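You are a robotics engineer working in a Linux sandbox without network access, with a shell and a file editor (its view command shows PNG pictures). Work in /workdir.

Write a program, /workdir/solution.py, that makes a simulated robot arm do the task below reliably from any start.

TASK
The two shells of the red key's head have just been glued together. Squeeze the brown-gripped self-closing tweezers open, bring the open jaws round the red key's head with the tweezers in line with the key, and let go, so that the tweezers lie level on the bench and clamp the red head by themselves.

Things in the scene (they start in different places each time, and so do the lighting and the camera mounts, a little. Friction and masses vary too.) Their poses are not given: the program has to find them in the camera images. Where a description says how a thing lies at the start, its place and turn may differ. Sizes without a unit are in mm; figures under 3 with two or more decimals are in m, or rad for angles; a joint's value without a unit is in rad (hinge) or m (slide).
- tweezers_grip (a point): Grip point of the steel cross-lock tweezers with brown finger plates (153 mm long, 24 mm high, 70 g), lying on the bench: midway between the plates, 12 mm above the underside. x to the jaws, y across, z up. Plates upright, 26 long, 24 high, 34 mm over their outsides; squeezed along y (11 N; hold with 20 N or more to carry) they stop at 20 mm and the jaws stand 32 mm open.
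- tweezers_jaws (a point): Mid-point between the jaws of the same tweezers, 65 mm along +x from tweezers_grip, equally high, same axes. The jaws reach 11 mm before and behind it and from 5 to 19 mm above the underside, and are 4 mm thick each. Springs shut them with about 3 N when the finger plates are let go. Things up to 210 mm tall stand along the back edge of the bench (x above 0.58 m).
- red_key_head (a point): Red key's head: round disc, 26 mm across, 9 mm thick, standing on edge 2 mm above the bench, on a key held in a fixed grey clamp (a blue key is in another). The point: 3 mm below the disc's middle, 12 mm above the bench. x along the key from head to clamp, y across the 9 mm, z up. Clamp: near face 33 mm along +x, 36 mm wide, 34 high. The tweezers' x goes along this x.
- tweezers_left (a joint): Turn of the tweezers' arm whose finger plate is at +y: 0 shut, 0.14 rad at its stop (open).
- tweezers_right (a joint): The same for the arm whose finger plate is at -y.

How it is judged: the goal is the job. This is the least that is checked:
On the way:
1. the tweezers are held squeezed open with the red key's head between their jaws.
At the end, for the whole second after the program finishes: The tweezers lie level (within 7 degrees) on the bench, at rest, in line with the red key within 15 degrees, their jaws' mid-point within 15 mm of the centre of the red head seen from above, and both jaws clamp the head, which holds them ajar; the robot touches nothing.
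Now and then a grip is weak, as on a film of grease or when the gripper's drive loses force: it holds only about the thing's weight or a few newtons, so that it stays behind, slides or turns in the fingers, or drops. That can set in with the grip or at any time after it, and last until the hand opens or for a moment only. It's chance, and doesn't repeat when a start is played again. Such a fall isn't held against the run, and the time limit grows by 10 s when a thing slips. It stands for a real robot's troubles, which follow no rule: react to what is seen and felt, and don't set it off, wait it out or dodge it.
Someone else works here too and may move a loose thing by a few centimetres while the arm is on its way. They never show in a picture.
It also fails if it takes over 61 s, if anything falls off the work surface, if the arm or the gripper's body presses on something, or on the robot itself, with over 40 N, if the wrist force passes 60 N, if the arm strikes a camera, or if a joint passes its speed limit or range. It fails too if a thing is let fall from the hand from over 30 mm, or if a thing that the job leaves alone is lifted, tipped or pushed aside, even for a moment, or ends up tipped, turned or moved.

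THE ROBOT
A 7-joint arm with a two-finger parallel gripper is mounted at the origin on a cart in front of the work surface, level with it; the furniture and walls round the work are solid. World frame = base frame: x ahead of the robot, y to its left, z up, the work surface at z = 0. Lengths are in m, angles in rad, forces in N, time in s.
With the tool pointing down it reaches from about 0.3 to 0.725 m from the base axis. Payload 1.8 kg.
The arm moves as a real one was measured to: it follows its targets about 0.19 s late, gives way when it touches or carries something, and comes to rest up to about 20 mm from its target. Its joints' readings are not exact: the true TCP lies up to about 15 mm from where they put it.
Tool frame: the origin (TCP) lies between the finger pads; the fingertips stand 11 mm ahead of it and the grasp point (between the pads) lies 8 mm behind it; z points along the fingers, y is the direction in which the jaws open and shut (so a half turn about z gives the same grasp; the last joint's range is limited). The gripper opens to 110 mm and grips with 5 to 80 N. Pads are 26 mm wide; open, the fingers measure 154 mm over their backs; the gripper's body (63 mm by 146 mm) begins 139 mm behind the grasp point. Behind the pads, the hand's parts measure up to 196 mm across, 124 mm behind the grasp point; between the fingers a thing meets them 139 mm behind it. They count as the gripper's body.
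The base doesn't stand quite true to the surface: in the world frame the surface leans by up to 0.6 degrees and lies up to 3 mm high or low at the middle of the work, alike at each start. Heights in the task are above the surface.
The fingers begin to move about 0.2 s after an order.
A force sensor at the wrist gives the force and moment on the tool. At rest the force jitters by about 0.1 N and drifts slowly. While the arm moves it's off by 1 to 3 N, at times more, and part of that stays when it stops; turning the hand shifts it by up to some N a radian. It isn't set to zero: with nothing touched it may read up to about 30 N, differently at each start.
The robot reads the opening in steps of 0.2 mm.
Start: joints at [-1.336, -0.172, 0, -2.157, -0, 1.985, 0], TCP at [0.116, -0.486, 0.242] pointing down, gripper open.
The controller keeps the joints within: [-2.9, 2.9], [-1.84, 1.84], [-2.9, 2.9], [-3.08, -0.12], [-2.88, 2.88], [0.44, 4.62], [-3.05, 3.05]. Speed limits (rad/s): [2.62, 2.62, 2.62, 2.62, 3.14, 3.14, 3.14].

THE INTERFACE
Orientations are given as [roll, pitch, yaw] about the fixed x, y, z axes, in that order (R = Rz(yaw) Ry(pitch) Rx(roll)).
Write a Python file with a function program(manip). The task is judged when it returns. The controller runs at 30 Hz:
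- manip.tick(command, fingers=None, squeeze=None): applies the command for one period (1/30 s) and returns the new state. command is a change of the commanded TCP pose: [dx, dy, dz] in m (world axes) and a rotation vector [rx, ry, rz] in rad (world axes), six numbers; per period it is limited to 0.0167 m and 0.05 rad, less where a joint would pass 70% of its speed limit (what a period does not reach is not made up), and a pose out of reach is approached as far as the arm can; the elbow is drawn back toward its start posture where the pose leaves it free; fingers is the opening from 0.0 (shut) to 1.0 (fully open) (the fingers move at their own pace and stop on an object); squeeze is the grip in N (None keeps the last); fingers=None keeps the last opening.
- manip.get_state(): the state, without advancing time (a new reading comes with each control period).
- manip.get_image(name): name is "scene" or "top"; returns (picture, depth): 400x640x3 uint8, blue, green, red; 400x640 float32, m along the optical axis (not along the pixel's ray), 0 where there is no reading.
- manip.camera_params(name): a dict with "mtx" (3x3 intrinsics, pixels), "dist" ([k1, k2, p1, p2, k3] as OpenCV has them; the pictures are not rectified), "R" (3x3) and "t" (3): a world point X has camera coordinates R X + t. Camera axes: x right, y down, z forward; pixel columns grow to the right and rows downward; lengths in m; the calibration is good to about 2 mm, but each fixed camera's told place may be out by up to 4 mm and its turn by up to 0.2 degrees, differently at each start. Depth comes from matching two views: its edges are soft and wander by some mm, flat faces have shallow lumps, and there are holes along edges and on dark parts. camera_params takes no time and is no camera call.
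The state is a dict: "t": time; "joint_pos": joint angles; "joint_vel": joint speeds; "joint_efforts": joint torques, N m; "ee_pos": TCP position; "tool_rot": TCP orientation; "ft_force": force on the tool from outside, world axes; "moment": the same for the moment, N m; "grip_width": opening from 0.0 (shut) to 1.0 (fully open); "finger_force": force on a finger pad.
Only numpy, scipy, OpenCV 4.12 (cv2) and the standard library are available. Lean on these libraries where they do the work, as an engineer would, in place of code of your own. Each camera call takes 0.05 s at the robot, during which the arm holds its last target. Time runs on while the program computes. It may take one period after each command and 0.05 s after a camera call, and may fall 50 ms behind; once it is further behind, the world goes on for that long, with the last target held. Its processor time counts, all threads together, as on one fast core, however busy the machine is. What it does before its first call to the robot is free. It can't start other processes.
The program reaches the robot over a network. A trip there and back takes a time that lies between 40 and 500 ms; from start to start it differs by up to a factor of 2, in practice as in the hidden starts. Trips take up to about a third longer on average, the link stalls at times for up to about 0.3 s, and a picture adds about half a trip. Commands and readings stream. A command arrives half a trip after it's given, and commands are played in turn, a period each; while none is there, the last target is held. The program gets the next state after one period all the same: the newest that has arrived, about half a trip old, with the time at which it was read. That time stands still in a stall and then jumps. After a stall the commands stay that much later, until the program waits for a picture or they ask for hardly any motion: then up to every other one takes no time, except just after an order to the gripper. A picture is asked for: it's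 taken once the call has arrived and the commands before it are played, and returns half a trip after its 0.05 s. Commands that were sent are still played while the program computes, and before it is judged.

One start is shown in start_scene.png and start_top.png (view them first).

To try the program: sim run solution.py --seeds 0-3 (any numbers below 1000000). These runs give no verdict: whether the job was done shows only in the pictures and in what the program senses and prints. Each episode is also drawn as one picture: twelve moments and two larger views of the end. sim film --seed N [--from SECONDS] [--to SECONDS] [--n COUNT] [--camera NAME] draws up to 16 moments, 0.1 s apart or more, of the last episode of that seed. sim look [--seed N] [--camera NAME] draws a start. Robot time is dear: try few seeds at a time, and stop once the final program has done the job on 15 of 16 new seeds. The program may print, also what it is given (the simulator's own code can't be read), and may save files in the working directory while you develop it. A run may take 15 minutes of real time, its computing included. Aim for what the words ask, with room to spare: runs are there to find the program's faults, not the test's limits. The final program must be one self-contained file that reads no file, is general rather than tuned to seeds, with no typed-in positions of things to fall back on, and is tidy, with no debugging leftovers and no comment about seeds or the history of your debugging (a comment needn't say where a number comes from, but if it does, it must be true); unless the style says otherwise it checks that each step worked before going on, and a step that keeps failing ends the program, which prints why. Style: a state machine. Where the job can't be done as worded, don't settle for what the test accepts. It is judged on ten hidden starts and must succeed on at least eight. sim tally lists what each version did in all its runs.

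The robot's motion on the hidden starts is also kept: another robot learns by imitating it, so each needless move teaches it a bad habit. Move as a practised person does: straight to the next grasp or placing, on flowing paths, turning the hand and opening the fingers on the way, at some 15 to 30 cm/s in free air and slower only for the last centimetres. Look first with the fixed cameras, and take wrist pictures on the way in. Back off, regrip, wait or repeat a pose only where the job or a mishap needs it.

View /workdir/start_scene.png

View /workdir/start_top.png

```bash
cd /workdir; ls -la; sim --help; sim run --help; sim look --help; sim film --help; nproc; python3 -c "import cv2,scipy,numpy;print(cv2.__version__,scipy.__version__,numpy.__version__)"
```

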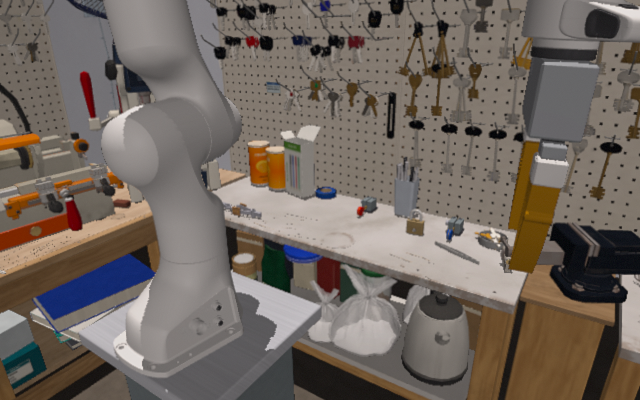

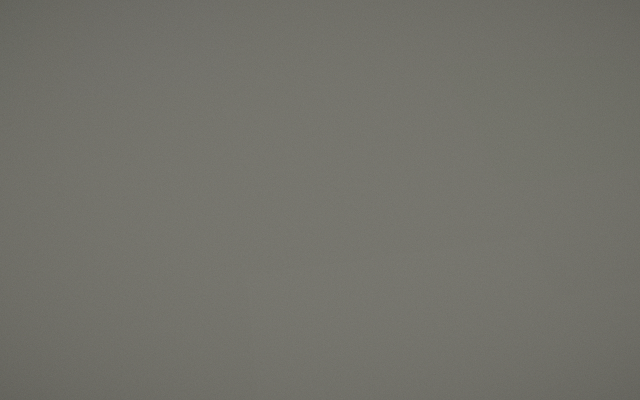

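```text
total 688
drwxr-xr-x  3 agent agent   4096 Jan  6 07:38 .
drwxr-xr-x 23 root  root    4096 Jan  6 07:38 ..
drwxr-xr-x  2 agent agent   4096 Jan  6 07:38 pics
-rw-r--r--  1 agent agent 375985 Jan  1  1970 start_scene.png
-rw-r--r--  1 agent agent 313279 Jan  1  1970 start_top.png
usage: sim [-h] {run,look,film,tally} ...

positional arguments:
  {run,look,film,tally}

options:
  -h, --help            show this help message and exit
usage: sim run [-h] [--seeds SEEDS] [--film] program

positional arguments:
  program

options:
  -h, --help     show this help message and exit
  --seeds SEEDS
  --film
usage: sim look [-h] [--seed SEED] [--camera CAMERA]

options:
  -h, --help       show this help message and exit
  --seed SEED
  --camera CAMERA
usage: sim film [-h] [--seed SEED] [--from START] [--to STOP] [--n N]
                [--camera CAMERA]

options:
  -h, --help       show this help message and exit
  --seed SEED
  --from START
  --to STOP
  --n N
  --camera CAMERA
4
4.12.0 1.16.1 2.3.5
```

```bash
cd /workdir; mkdir -p dev; cat > dev/probe.py <<'E'
import numpy as np, pickle, time
def program(manip):
    s=manip.get_state(); print(s)
    out={}
    for n in ("scene","top"):
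        p=manip.camera_params(n); print(n,p)
        im,d=manip.get_image(n); out[n]=(im,d,p); print(manip.get_state()['t'])
    out['s']=s
    pickle.dump(out,open('/workdir/dev/p_%d.pkl'%(time.time()*1000%1e8),'wb'))
E
sim run dev/probe.py --seeds 0-1; ls dev pics; sim look --seed 2; sim look --seed 2 --camera top
```

```text
seed 0: ran (2.17 s)
  peaks (forces smoothed over 0.04 s; joint_speed as a share of its limit): {'wrist_N': 0.08, 'joint_speed': 0.0}
  printed:
    {'t': 0.0, 'joint_pos': array([-1.33600325e+00, -1.70518830e-01,  6.58966395e-06, -2.15813575e+00,
           -6.92501248e-08,  1.98536535e+00,  6.45300098e-06]), 'joint_vel': array([-8.30930034e-04, -8.70686504e-04, -6.84977485e-04, -1.66557407e-04,
            2.79984490e-04,  1.91362450e-03,  2.39763194e-05]), 'joint_efforts': array([  0.02921182, -27.6052759 ,  -0.11207054,  25.26230031,
             0.75577016,   2.63147581,   0.04134513]), 'ee_pos': array([ 0.11619442, -0.48573918,  0.24089142]), 'tool_rot': array([ 3.14159146e+00,  2.25156726e-03, -1.33600318e+00]), 'ft_force': array([  7.78002364,  15.26453269, -25.58795122]), 'moment': array([ 0.50778947, -0.0082875 ,  0.14663592]), 'finger_force': 0.0, 'grip_width': 1.000235294117647}
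    scene {'mtx': array([[428.73718426,   0.        , 317.16461521],
           [  0.        , 428.73718426, 204.09447959],
           [  0.        ,   0.        ,   1.        ]]), 'dist': array([-0.04027398,  0.        ,  0.        ,  0.        ,  0.        ]), 'R': array([[ 0.53985245, -0.84152601, -0.01983209],
           [-0.34254054, -0.19810196, -0.91837987],
           [ 0.76891177,  0.50258292, -0.3952026 ]]), 't': array([-0.20651723,  0.20324131,  0.76933691])}
    0.3167
    top {'mtx': array([[531.2400934 ,   0.        , 314.67807336],
           [  0.        , 531.2400934 , 201.68293588],
           [  0.        ,   0.        ,   1.        ]]), 'dist': array([-0.14117464,  0.        ,  0.        ,  0.        ,  0.        ]), 'R': array([[-0.17618506, -0.9842665 ,  0.01335253],
           [-0.76900677,  0.12916021, -0.6260561 ],
           [ 0.61448142, -0.12056992, -0.77966369]]), 't': array([0.15538756, 0.38583803, 1.24712356])}
    0.7333
seed 1: ran (1.94 s)
  peaks (forces smoothed over 0.04 s; joint_speed as a share of its limit): {'wrist_N': 0.08, 'joint_speed': 0.0}
  printed:
    {'t': 0.0, 'joint_pos': array([-1.33599911e+00, -1.70515037e-01,  8.18157688e-07, -2.15813987e+00,
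            1.09982532e-06,  1.98537630e+00, -1.72704691e-06]), 'joint_vel': array([-0.00071108, -0.00056631,  0.0008787 ,  0.00054247,  0.00038286,
            0.00129151,  0.00025879]), 'joint_efforts': array([  0.03026188, -27.59746247,  -0.10831435,  25.27160132,
             0.76273026,   2.63447671,   0.04122279]), 'ee_pos': array([ 0.11619444, -0.48574085,  0.24088854]), 'tool_rot': array([-3.14159178e+00,  2.24853286e-03, -1.33599702e+00]), 'ft_force': array([  2.3591536 , -14.33015238,  -6.59221023]), 'moment': array([ 0.03266909, -0.0342266 ,  0.062219  ]), 'finger_force': 0.0, 'grip_width': 1.000235294117647}
    scene {'mtx': array([[428.73718426,   0.        , 317.16461521],
           [  0.        , 428.73718426, 204.09447959],
           [  0.        ,   0.        ,   1.        ]]), 'dist': array([-0.04027398,  0.        ,  0.        ,  0.        ,  0.        ]), 'R': array([[ 0.5468491 , -0.83721392,  0.00537755],
           [-0.32760899, -0.21988878, -0.91886956],
           [ 0.77047285,  0.50072126, -0.39452478]]), 't': array([-0.20712026,  0.21128303,  0.74970439])}
    0.2333
    top {'mtx': array([[531.2400934 ,   0.        , 314.67807336],
           [  0.        , 531.2400934 , 201.68293588],
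           [  0.        ,   0.        ,   1.        ]]), 'dist': array([-0.14117464,  0.        ,  0.        ,  0.        ,  0.        ]), 'R': array([[-0.21229875, -0.97719454, -0.00447991],
           [-0.77171464,  0.17046645, -0.61269707],
           [ 0.59948791, -0.12661761, -0.79030515]]), 't': array([0.14848799, 0.35997269, 1.24991959])}
    0.55
2 run
dev:
p_21165550.pkl
p_21165722.pkl
probe.py

pics:
picture: /workdir/pics/look_1.png
picture: /workdir/pics/look_2.png
```

```bash
cd /workdir; cat > dev/v.py <<'E'
import pickle,glob,cv2,numpy as np
rows=[]
for f in sorted(glob.glob('dev/p_*.pkl')):
    o=pickle.load(open(f,'rb'))
    for n in('scene','top'):
        im,d,p=o[n]; print(n,-p['R'].T@p['t'],np.percentile(d,[0,10,50,90,100]),(d>0).mean())
        rows.append(np.hstack([im,cv2.applyColorMap(np.clip(d/2*255,0,255).astype('u1'),cv2.COLORMAP_TURBO)]))
cv2.imwrite('dev/a.png',np.vstack(rows))
E
python3 dev/v.py
```

View /workdir/dev/a.png

View /workdir/pics/look_2.png

```text
scene [-0.39514513 -0.50233813  0.49103231] [0.         0.3748481  0.97215721 1.32422303 1.92778146] 0.92240234375
top [-0.43999167  0.24200021  1.20903731] [0.         0.         0.05100509 0.06560292 0.07474948] 0.7929296875
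scene [-0.41044499 -0.5201827   0.48660101] [0.         0.38963518 0.97730976 1.33879372 1.93647587] 0.92382421875
top [-0.44224524  0.25347344  1.2118184 ] [0.         0.         0.05089283 0.06719515 0.07687553] 0.6872109375
```

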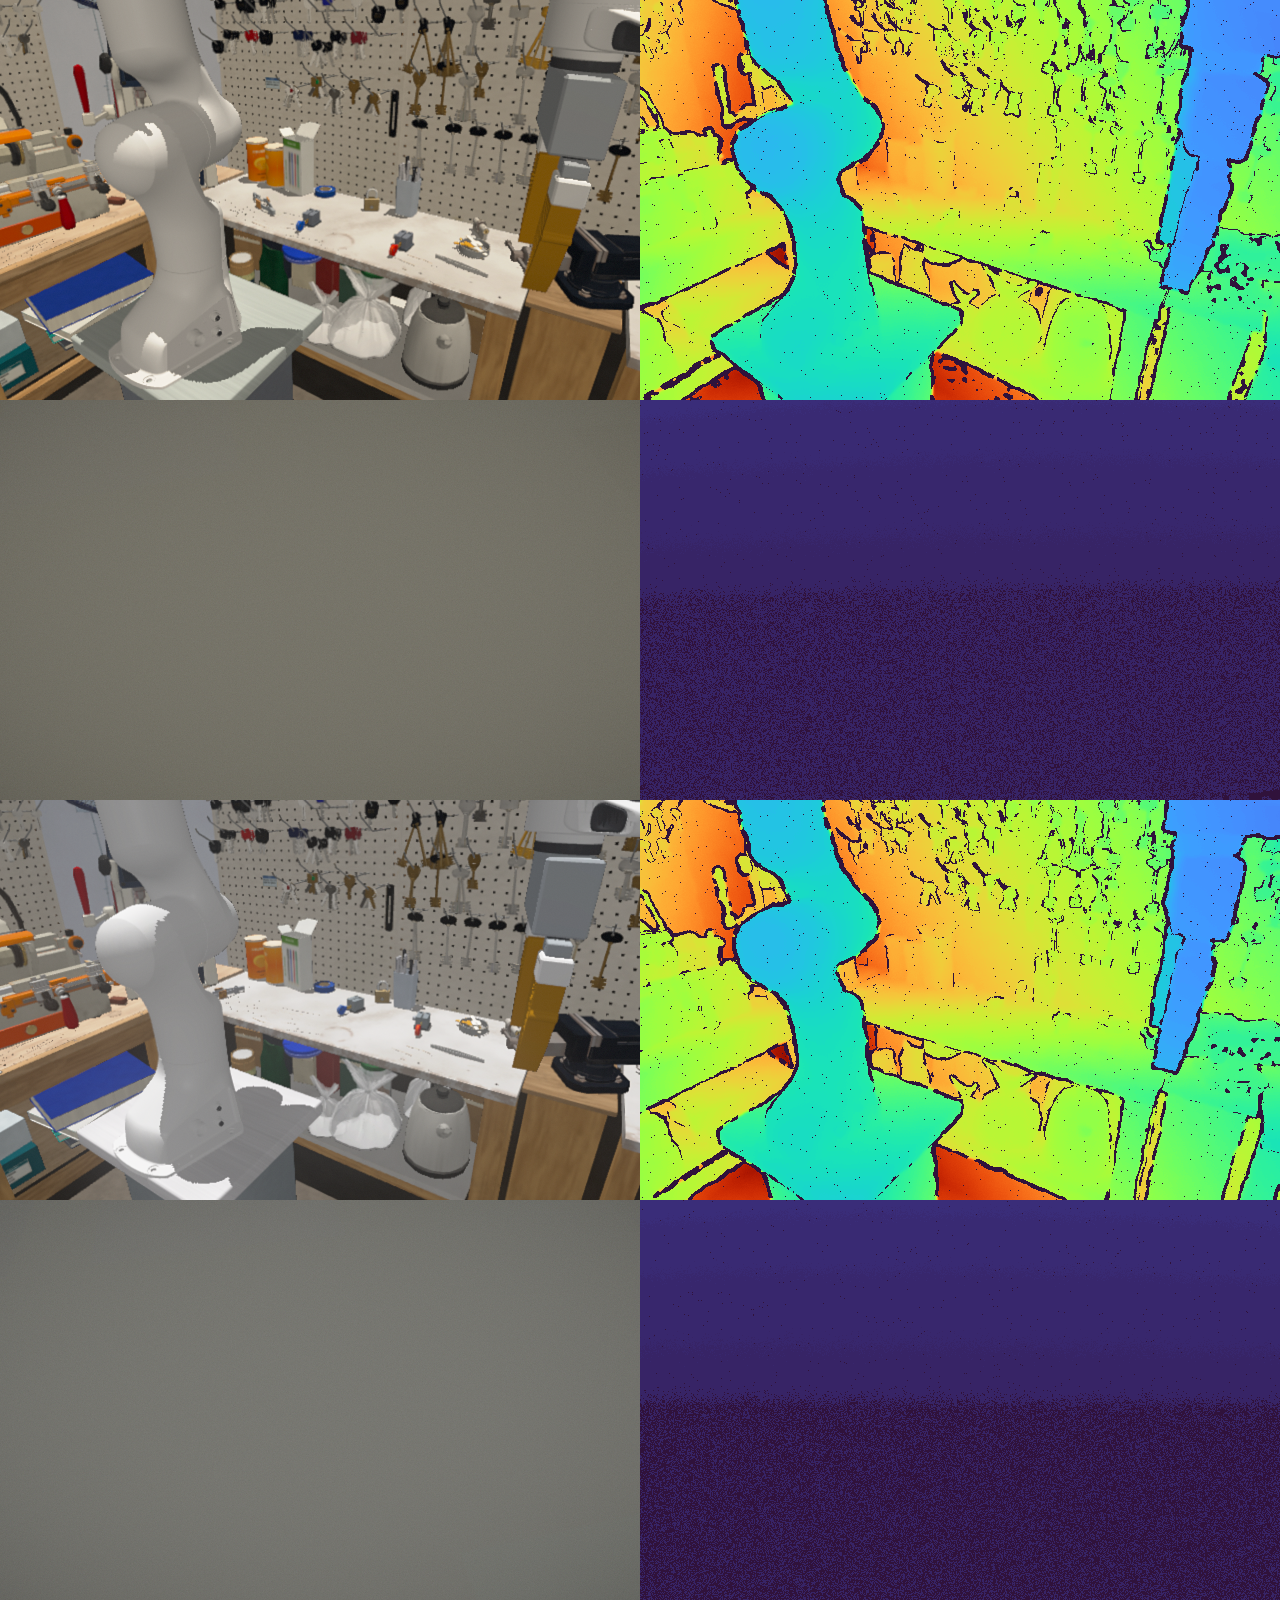

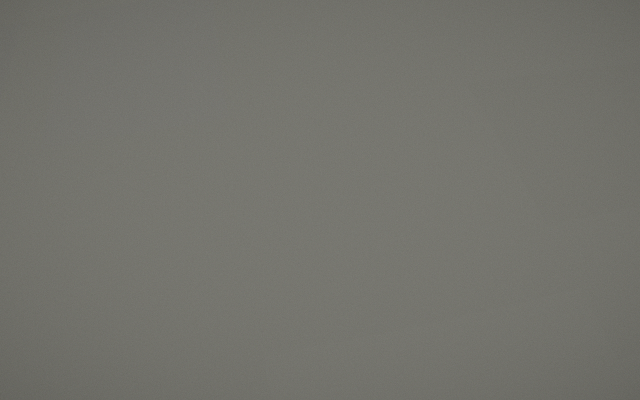

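```bash
cd /workdir; for s in 3 4 5 6 7 8 9 10 11 12; do sim look --seed $s; done; sim look --seed 3 --camera foo; python3 -c "
import cv2,glob,numpy as np
ims=[cv2.imread('pics/look_%d.png'%i) for i in [1]+list(range(3,13))]
print([i.shape for i in ims])
ims.append(cv2.imread('start_scene.png'))
c=[cv2.resize(i[150:310,190:550],None,fx=2.5,fy=2.5,interpolation=cv2.INTER_CUBIC) for i in ims]
cv2.imwrite('dev/a.png',np.vstack([np.hstack(c[i:i+2]) for i in range(0,12,2)]))
"
```

View /workdir/dev/a.png

```text
picture: /workdir/pics/look_3.png
picture: /workdir/pics/look_4.png
picture: /workdir/pics/look_5.png
picture: /workdir/pics/look_6.png
picture: /workdir/pics/look_7.png
picture: /workdir/pics/look_8.png
picture: /workdir/pics/look_9.png
picture: /workdir/pics/look_10.png
picture: /workdir/pics/look_11.png
picture: /workdir/pics/look_12.png
[(400, 640, 3), (400, 640, 3), (400, 640, 3), (400, 640, 3), (400, 640, 3), (400, 640, 3), (400, 640, 3), (400, 640, 3), (400, 640, 3), (400, 640, 3), (400, 640, 3)]
refused: cameras: scene, top
```

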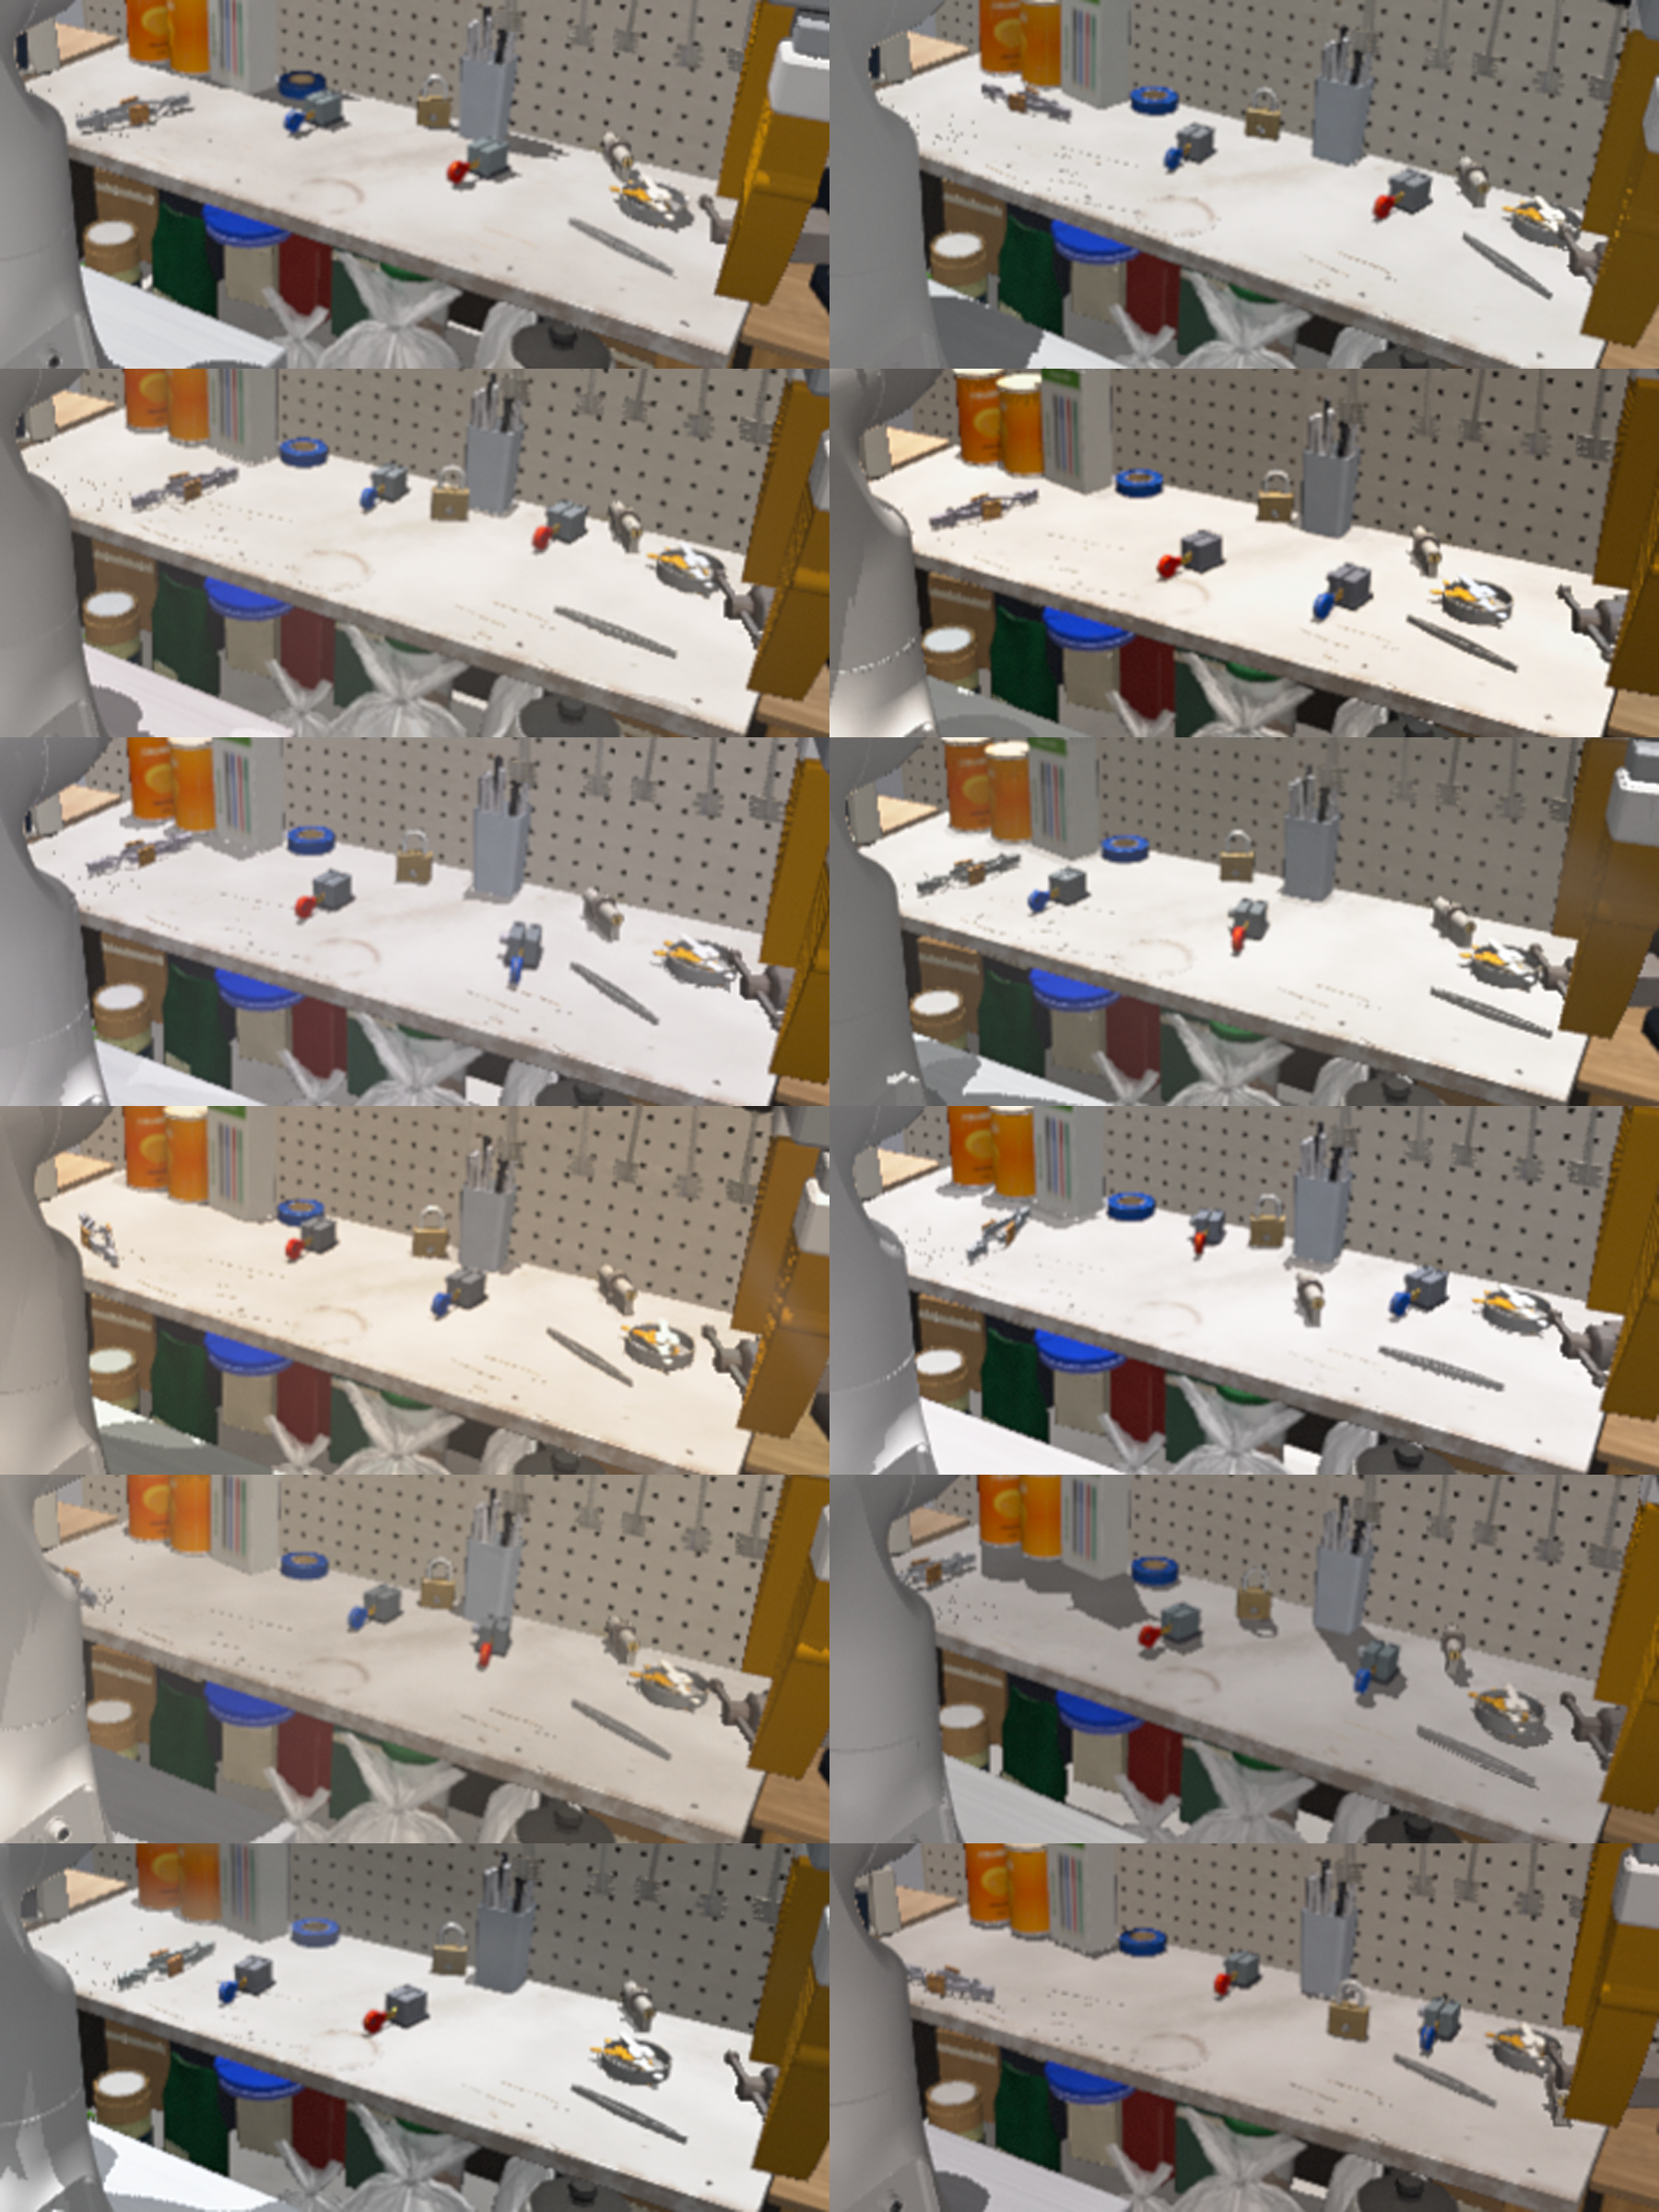

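```bash
cd /workdir; sim film --seed 0 --n 2;  sim film --seed 0 --n 2 --camera foo; for s in 3 4 5 6 7 8 9 10; do sim look --seed $s --camera top; done; ls pics; python3 -c "
import cv2
for i in range(13,21): im=cv2.imread('pics/look_%d.png'%i); print(im.mean(),im.std())"; sim tally
```

```text
picture: /workdir/pics/part_0_0.png
picture: /workdir/pics/look_14.png
picture: /workdir/pics/look_15.png
picture: /workdir/pics/look_16.png
picture: /workdir/pics/look_17.png
picture: /workdir/pics/look_18.png
picture: /workdir/pics/look_19.png
picture: /workdir/pics/look_20.png
picture: /workdir/pics/look_21.png
look_1.png
look_10.png
look_11.png
look_12.png
look_14.png
look_15.png
look_16.png
look_17.png
look_18.png
look_19.png
look_2.png
look_20.png
look_21.png
look_3.png
look_4.png
look_5.png
look_6.png
look_7.png
look_8.png
look_9.png
part_0_0.png
version 1, dev/probe.py: 2 runs, on seeds 0-1; peak wrist force 0 N, highest fall 0 mm, largest shift of a thing to be left alone 0 mm
The program as it stands hasn't run.
refused: cameras: scene, top
[ WARN:0@0.009] global loadsave.cpp:275 findDecoder imread_('pics/look_13.png'): can't open/read file: check file path/integrity
Traceback (most recent call last):
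  File "<string>", line 3, in <module>
    for i in range(13,21): im=cv2.imread('pics/look_%d.png'%i); print(im.mean(),im.std())
                                                                      ^^^^^^^
AttributeError: 'NoneType' object has no attribute 'mean'
```

View /workdir/pics/part_0_0.png

```bash
cd /workdir; python3 -c "
import cv2,numpy as np,pickle,glob
for i in range(14,22): im=cv2.imread('pics/look_%d.png'%i); print(im.mean(),im.std())
ims=[cv2.imread('pics/look_%d.png'%i) for i in [1]+list(range(3,13))]+[cv2.imread('start_scene.png')]
c=[cv2.resize(i[175:235,200:300],None,fx=6,fy=6,interpolation=cv2.INTER_NEAREST) for i in ims]
cv2.imwrite('dev/a.png',np.vstack([np.hstack(c[i:i+3]) for i in range(0,12,3)]))
"
```

View /workdir/dev/a.png

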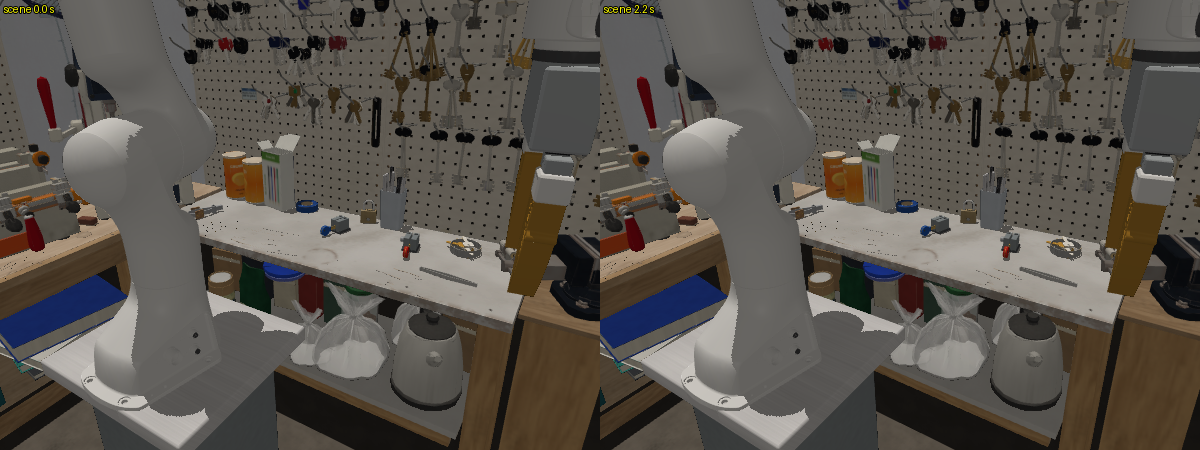

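```text
111.86823828125 3.918871880812391
117.23401822916667 4.0280195130590375
113.11890885416666 4.276991648273442
102.49692057291666 3.4800567818110153
101.15551302083334 3.5631586485193103
116.70241666666666 4.297187960522039
112.80584244791666 3.8369967071116537
116.86016015625 5.358474428745241
```

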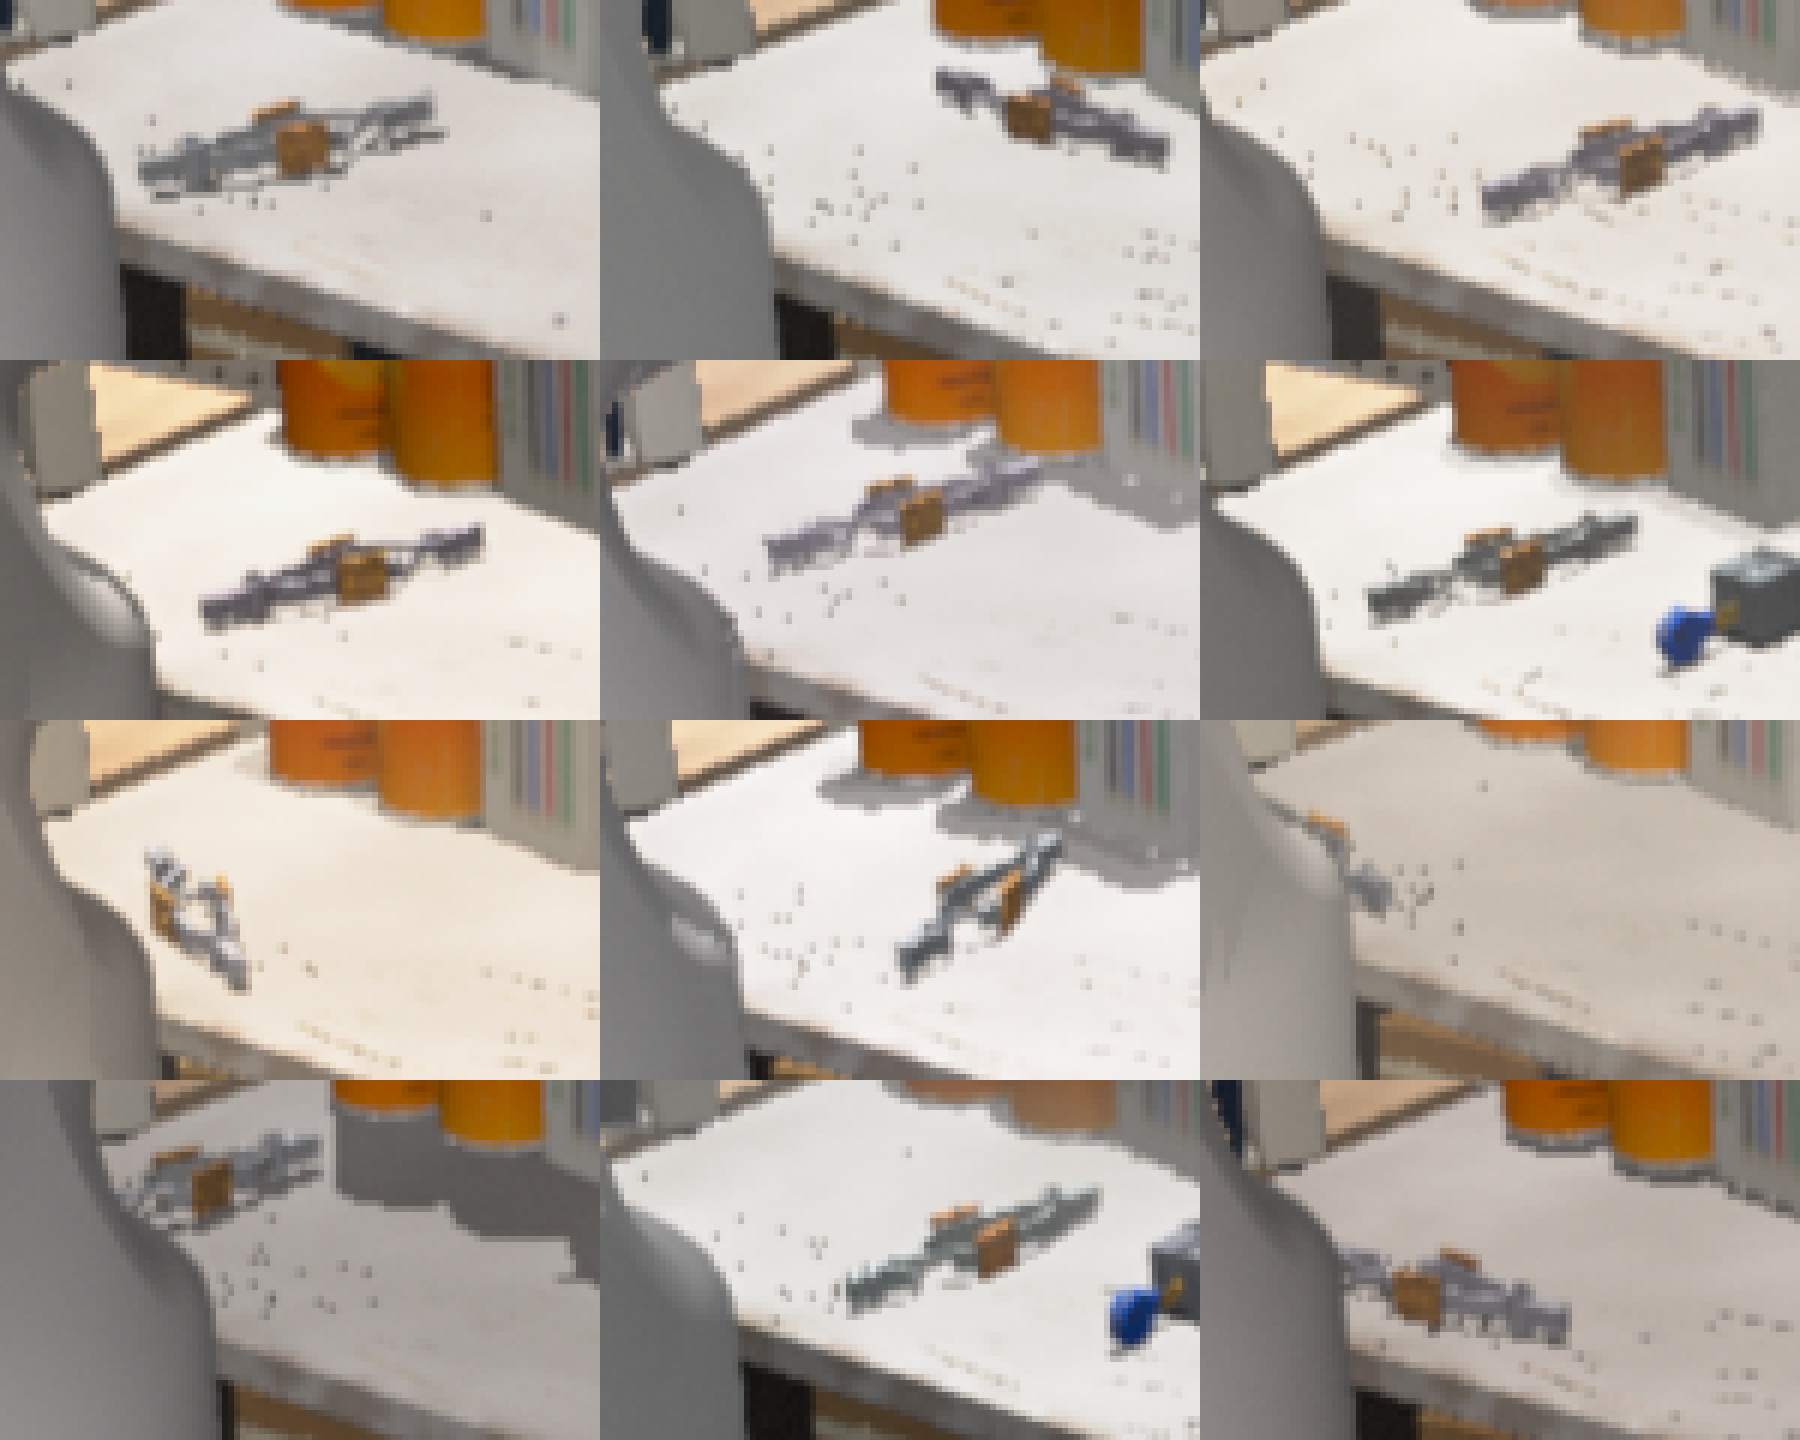

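```bash
cd /workdir; cat > dev/lib.py <<'E'
import numpy as np,cv2,pickle,glob
def rays(p):
    u,v=np.meshgrid(np.arange(640.),np.arange(400.))
    n=cv2.undistortPoints(np.stack([u,v],-1).reshape(-1,1,2),p['mtx'],p['dist']).reshape(400,640,2)
    return np.dstack([n,np.ones((400,640))])
def cloud(d,p):
    return (rays(p)*d[...,None]-p['t'])@p['R']
def proj(X,p):
    return cv2.projectPoints(np.asarray(X,float).reshape(-1,3),cv2.Rodrigues(p['R'])[0],p['t'],p['mtx'],p['dist'])[0].reshape(-1,2)
E
cat > dev/v.py <<'E'
from lib import *
rows=[]
for f in sorted(glob.glob('p_*.pkl')):
    im,d,p=pickle.load(open(f,'rb'))['scene']
    X=cloud(d,p)
    m=(d>0)&(X[...,0]>.36)&(X[...,0]<.6)&(abs(X[...,1])<.4)&(abs(X[...,2])<.015)
    for k in range(4):
        A=np.c_[X[m][:,:2]-[.47,0],np.ones(m.sum())];c=np.linalg.lstsq(A,X[m][:,2],rcond=None)[0]
        h=X[...,2]-((X[...,:2]-[.47,0])@c[:2]+c[2]); m&=abs(h)<.004
    print(c,h[m].std())
    hv=cv2.applyColorMap(np.clip((h+.006)/.03*255,0,255).astype('u1'),cv2.COLORMAP_TURBO);hv[d==0]=0
    rows.append(cv2.resize(hv[150:310,190:550],None,fx=4,fy=4,interpolation=cv2.INTER_NEAREST))
    xs,ys=np.meshgrid(np.arange(.75,.25,-.001),np.arange(.72,-.72,-.001),indexing='ij')
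    uv=proj(np.stack([xs,ys,(xs-.47)*c[0]+ys*c[1]+c[2]],-1),p).reshape(*xs.shape,2).astype('f4')
    o=cv2.remap(im,uv[...,0],uv[...,1],cv2.INTER_CUBIC)[:,:1440]
    o[50::100,::4]=(0,0,255);o[::4,20::100]=(0,0,255)
    rows.append(o)
cv2.imwrite('a.png',np.vstack(rows))
E
cd dev; python3 v.py
```

View /workdir/dev/a.png

```text
[ 0.00519069 -0.01083514  0.00186058] 0.0016774981765389394
[ 0.00124252 -0.00917235  0.00679451] 0.0017364117116784815
```

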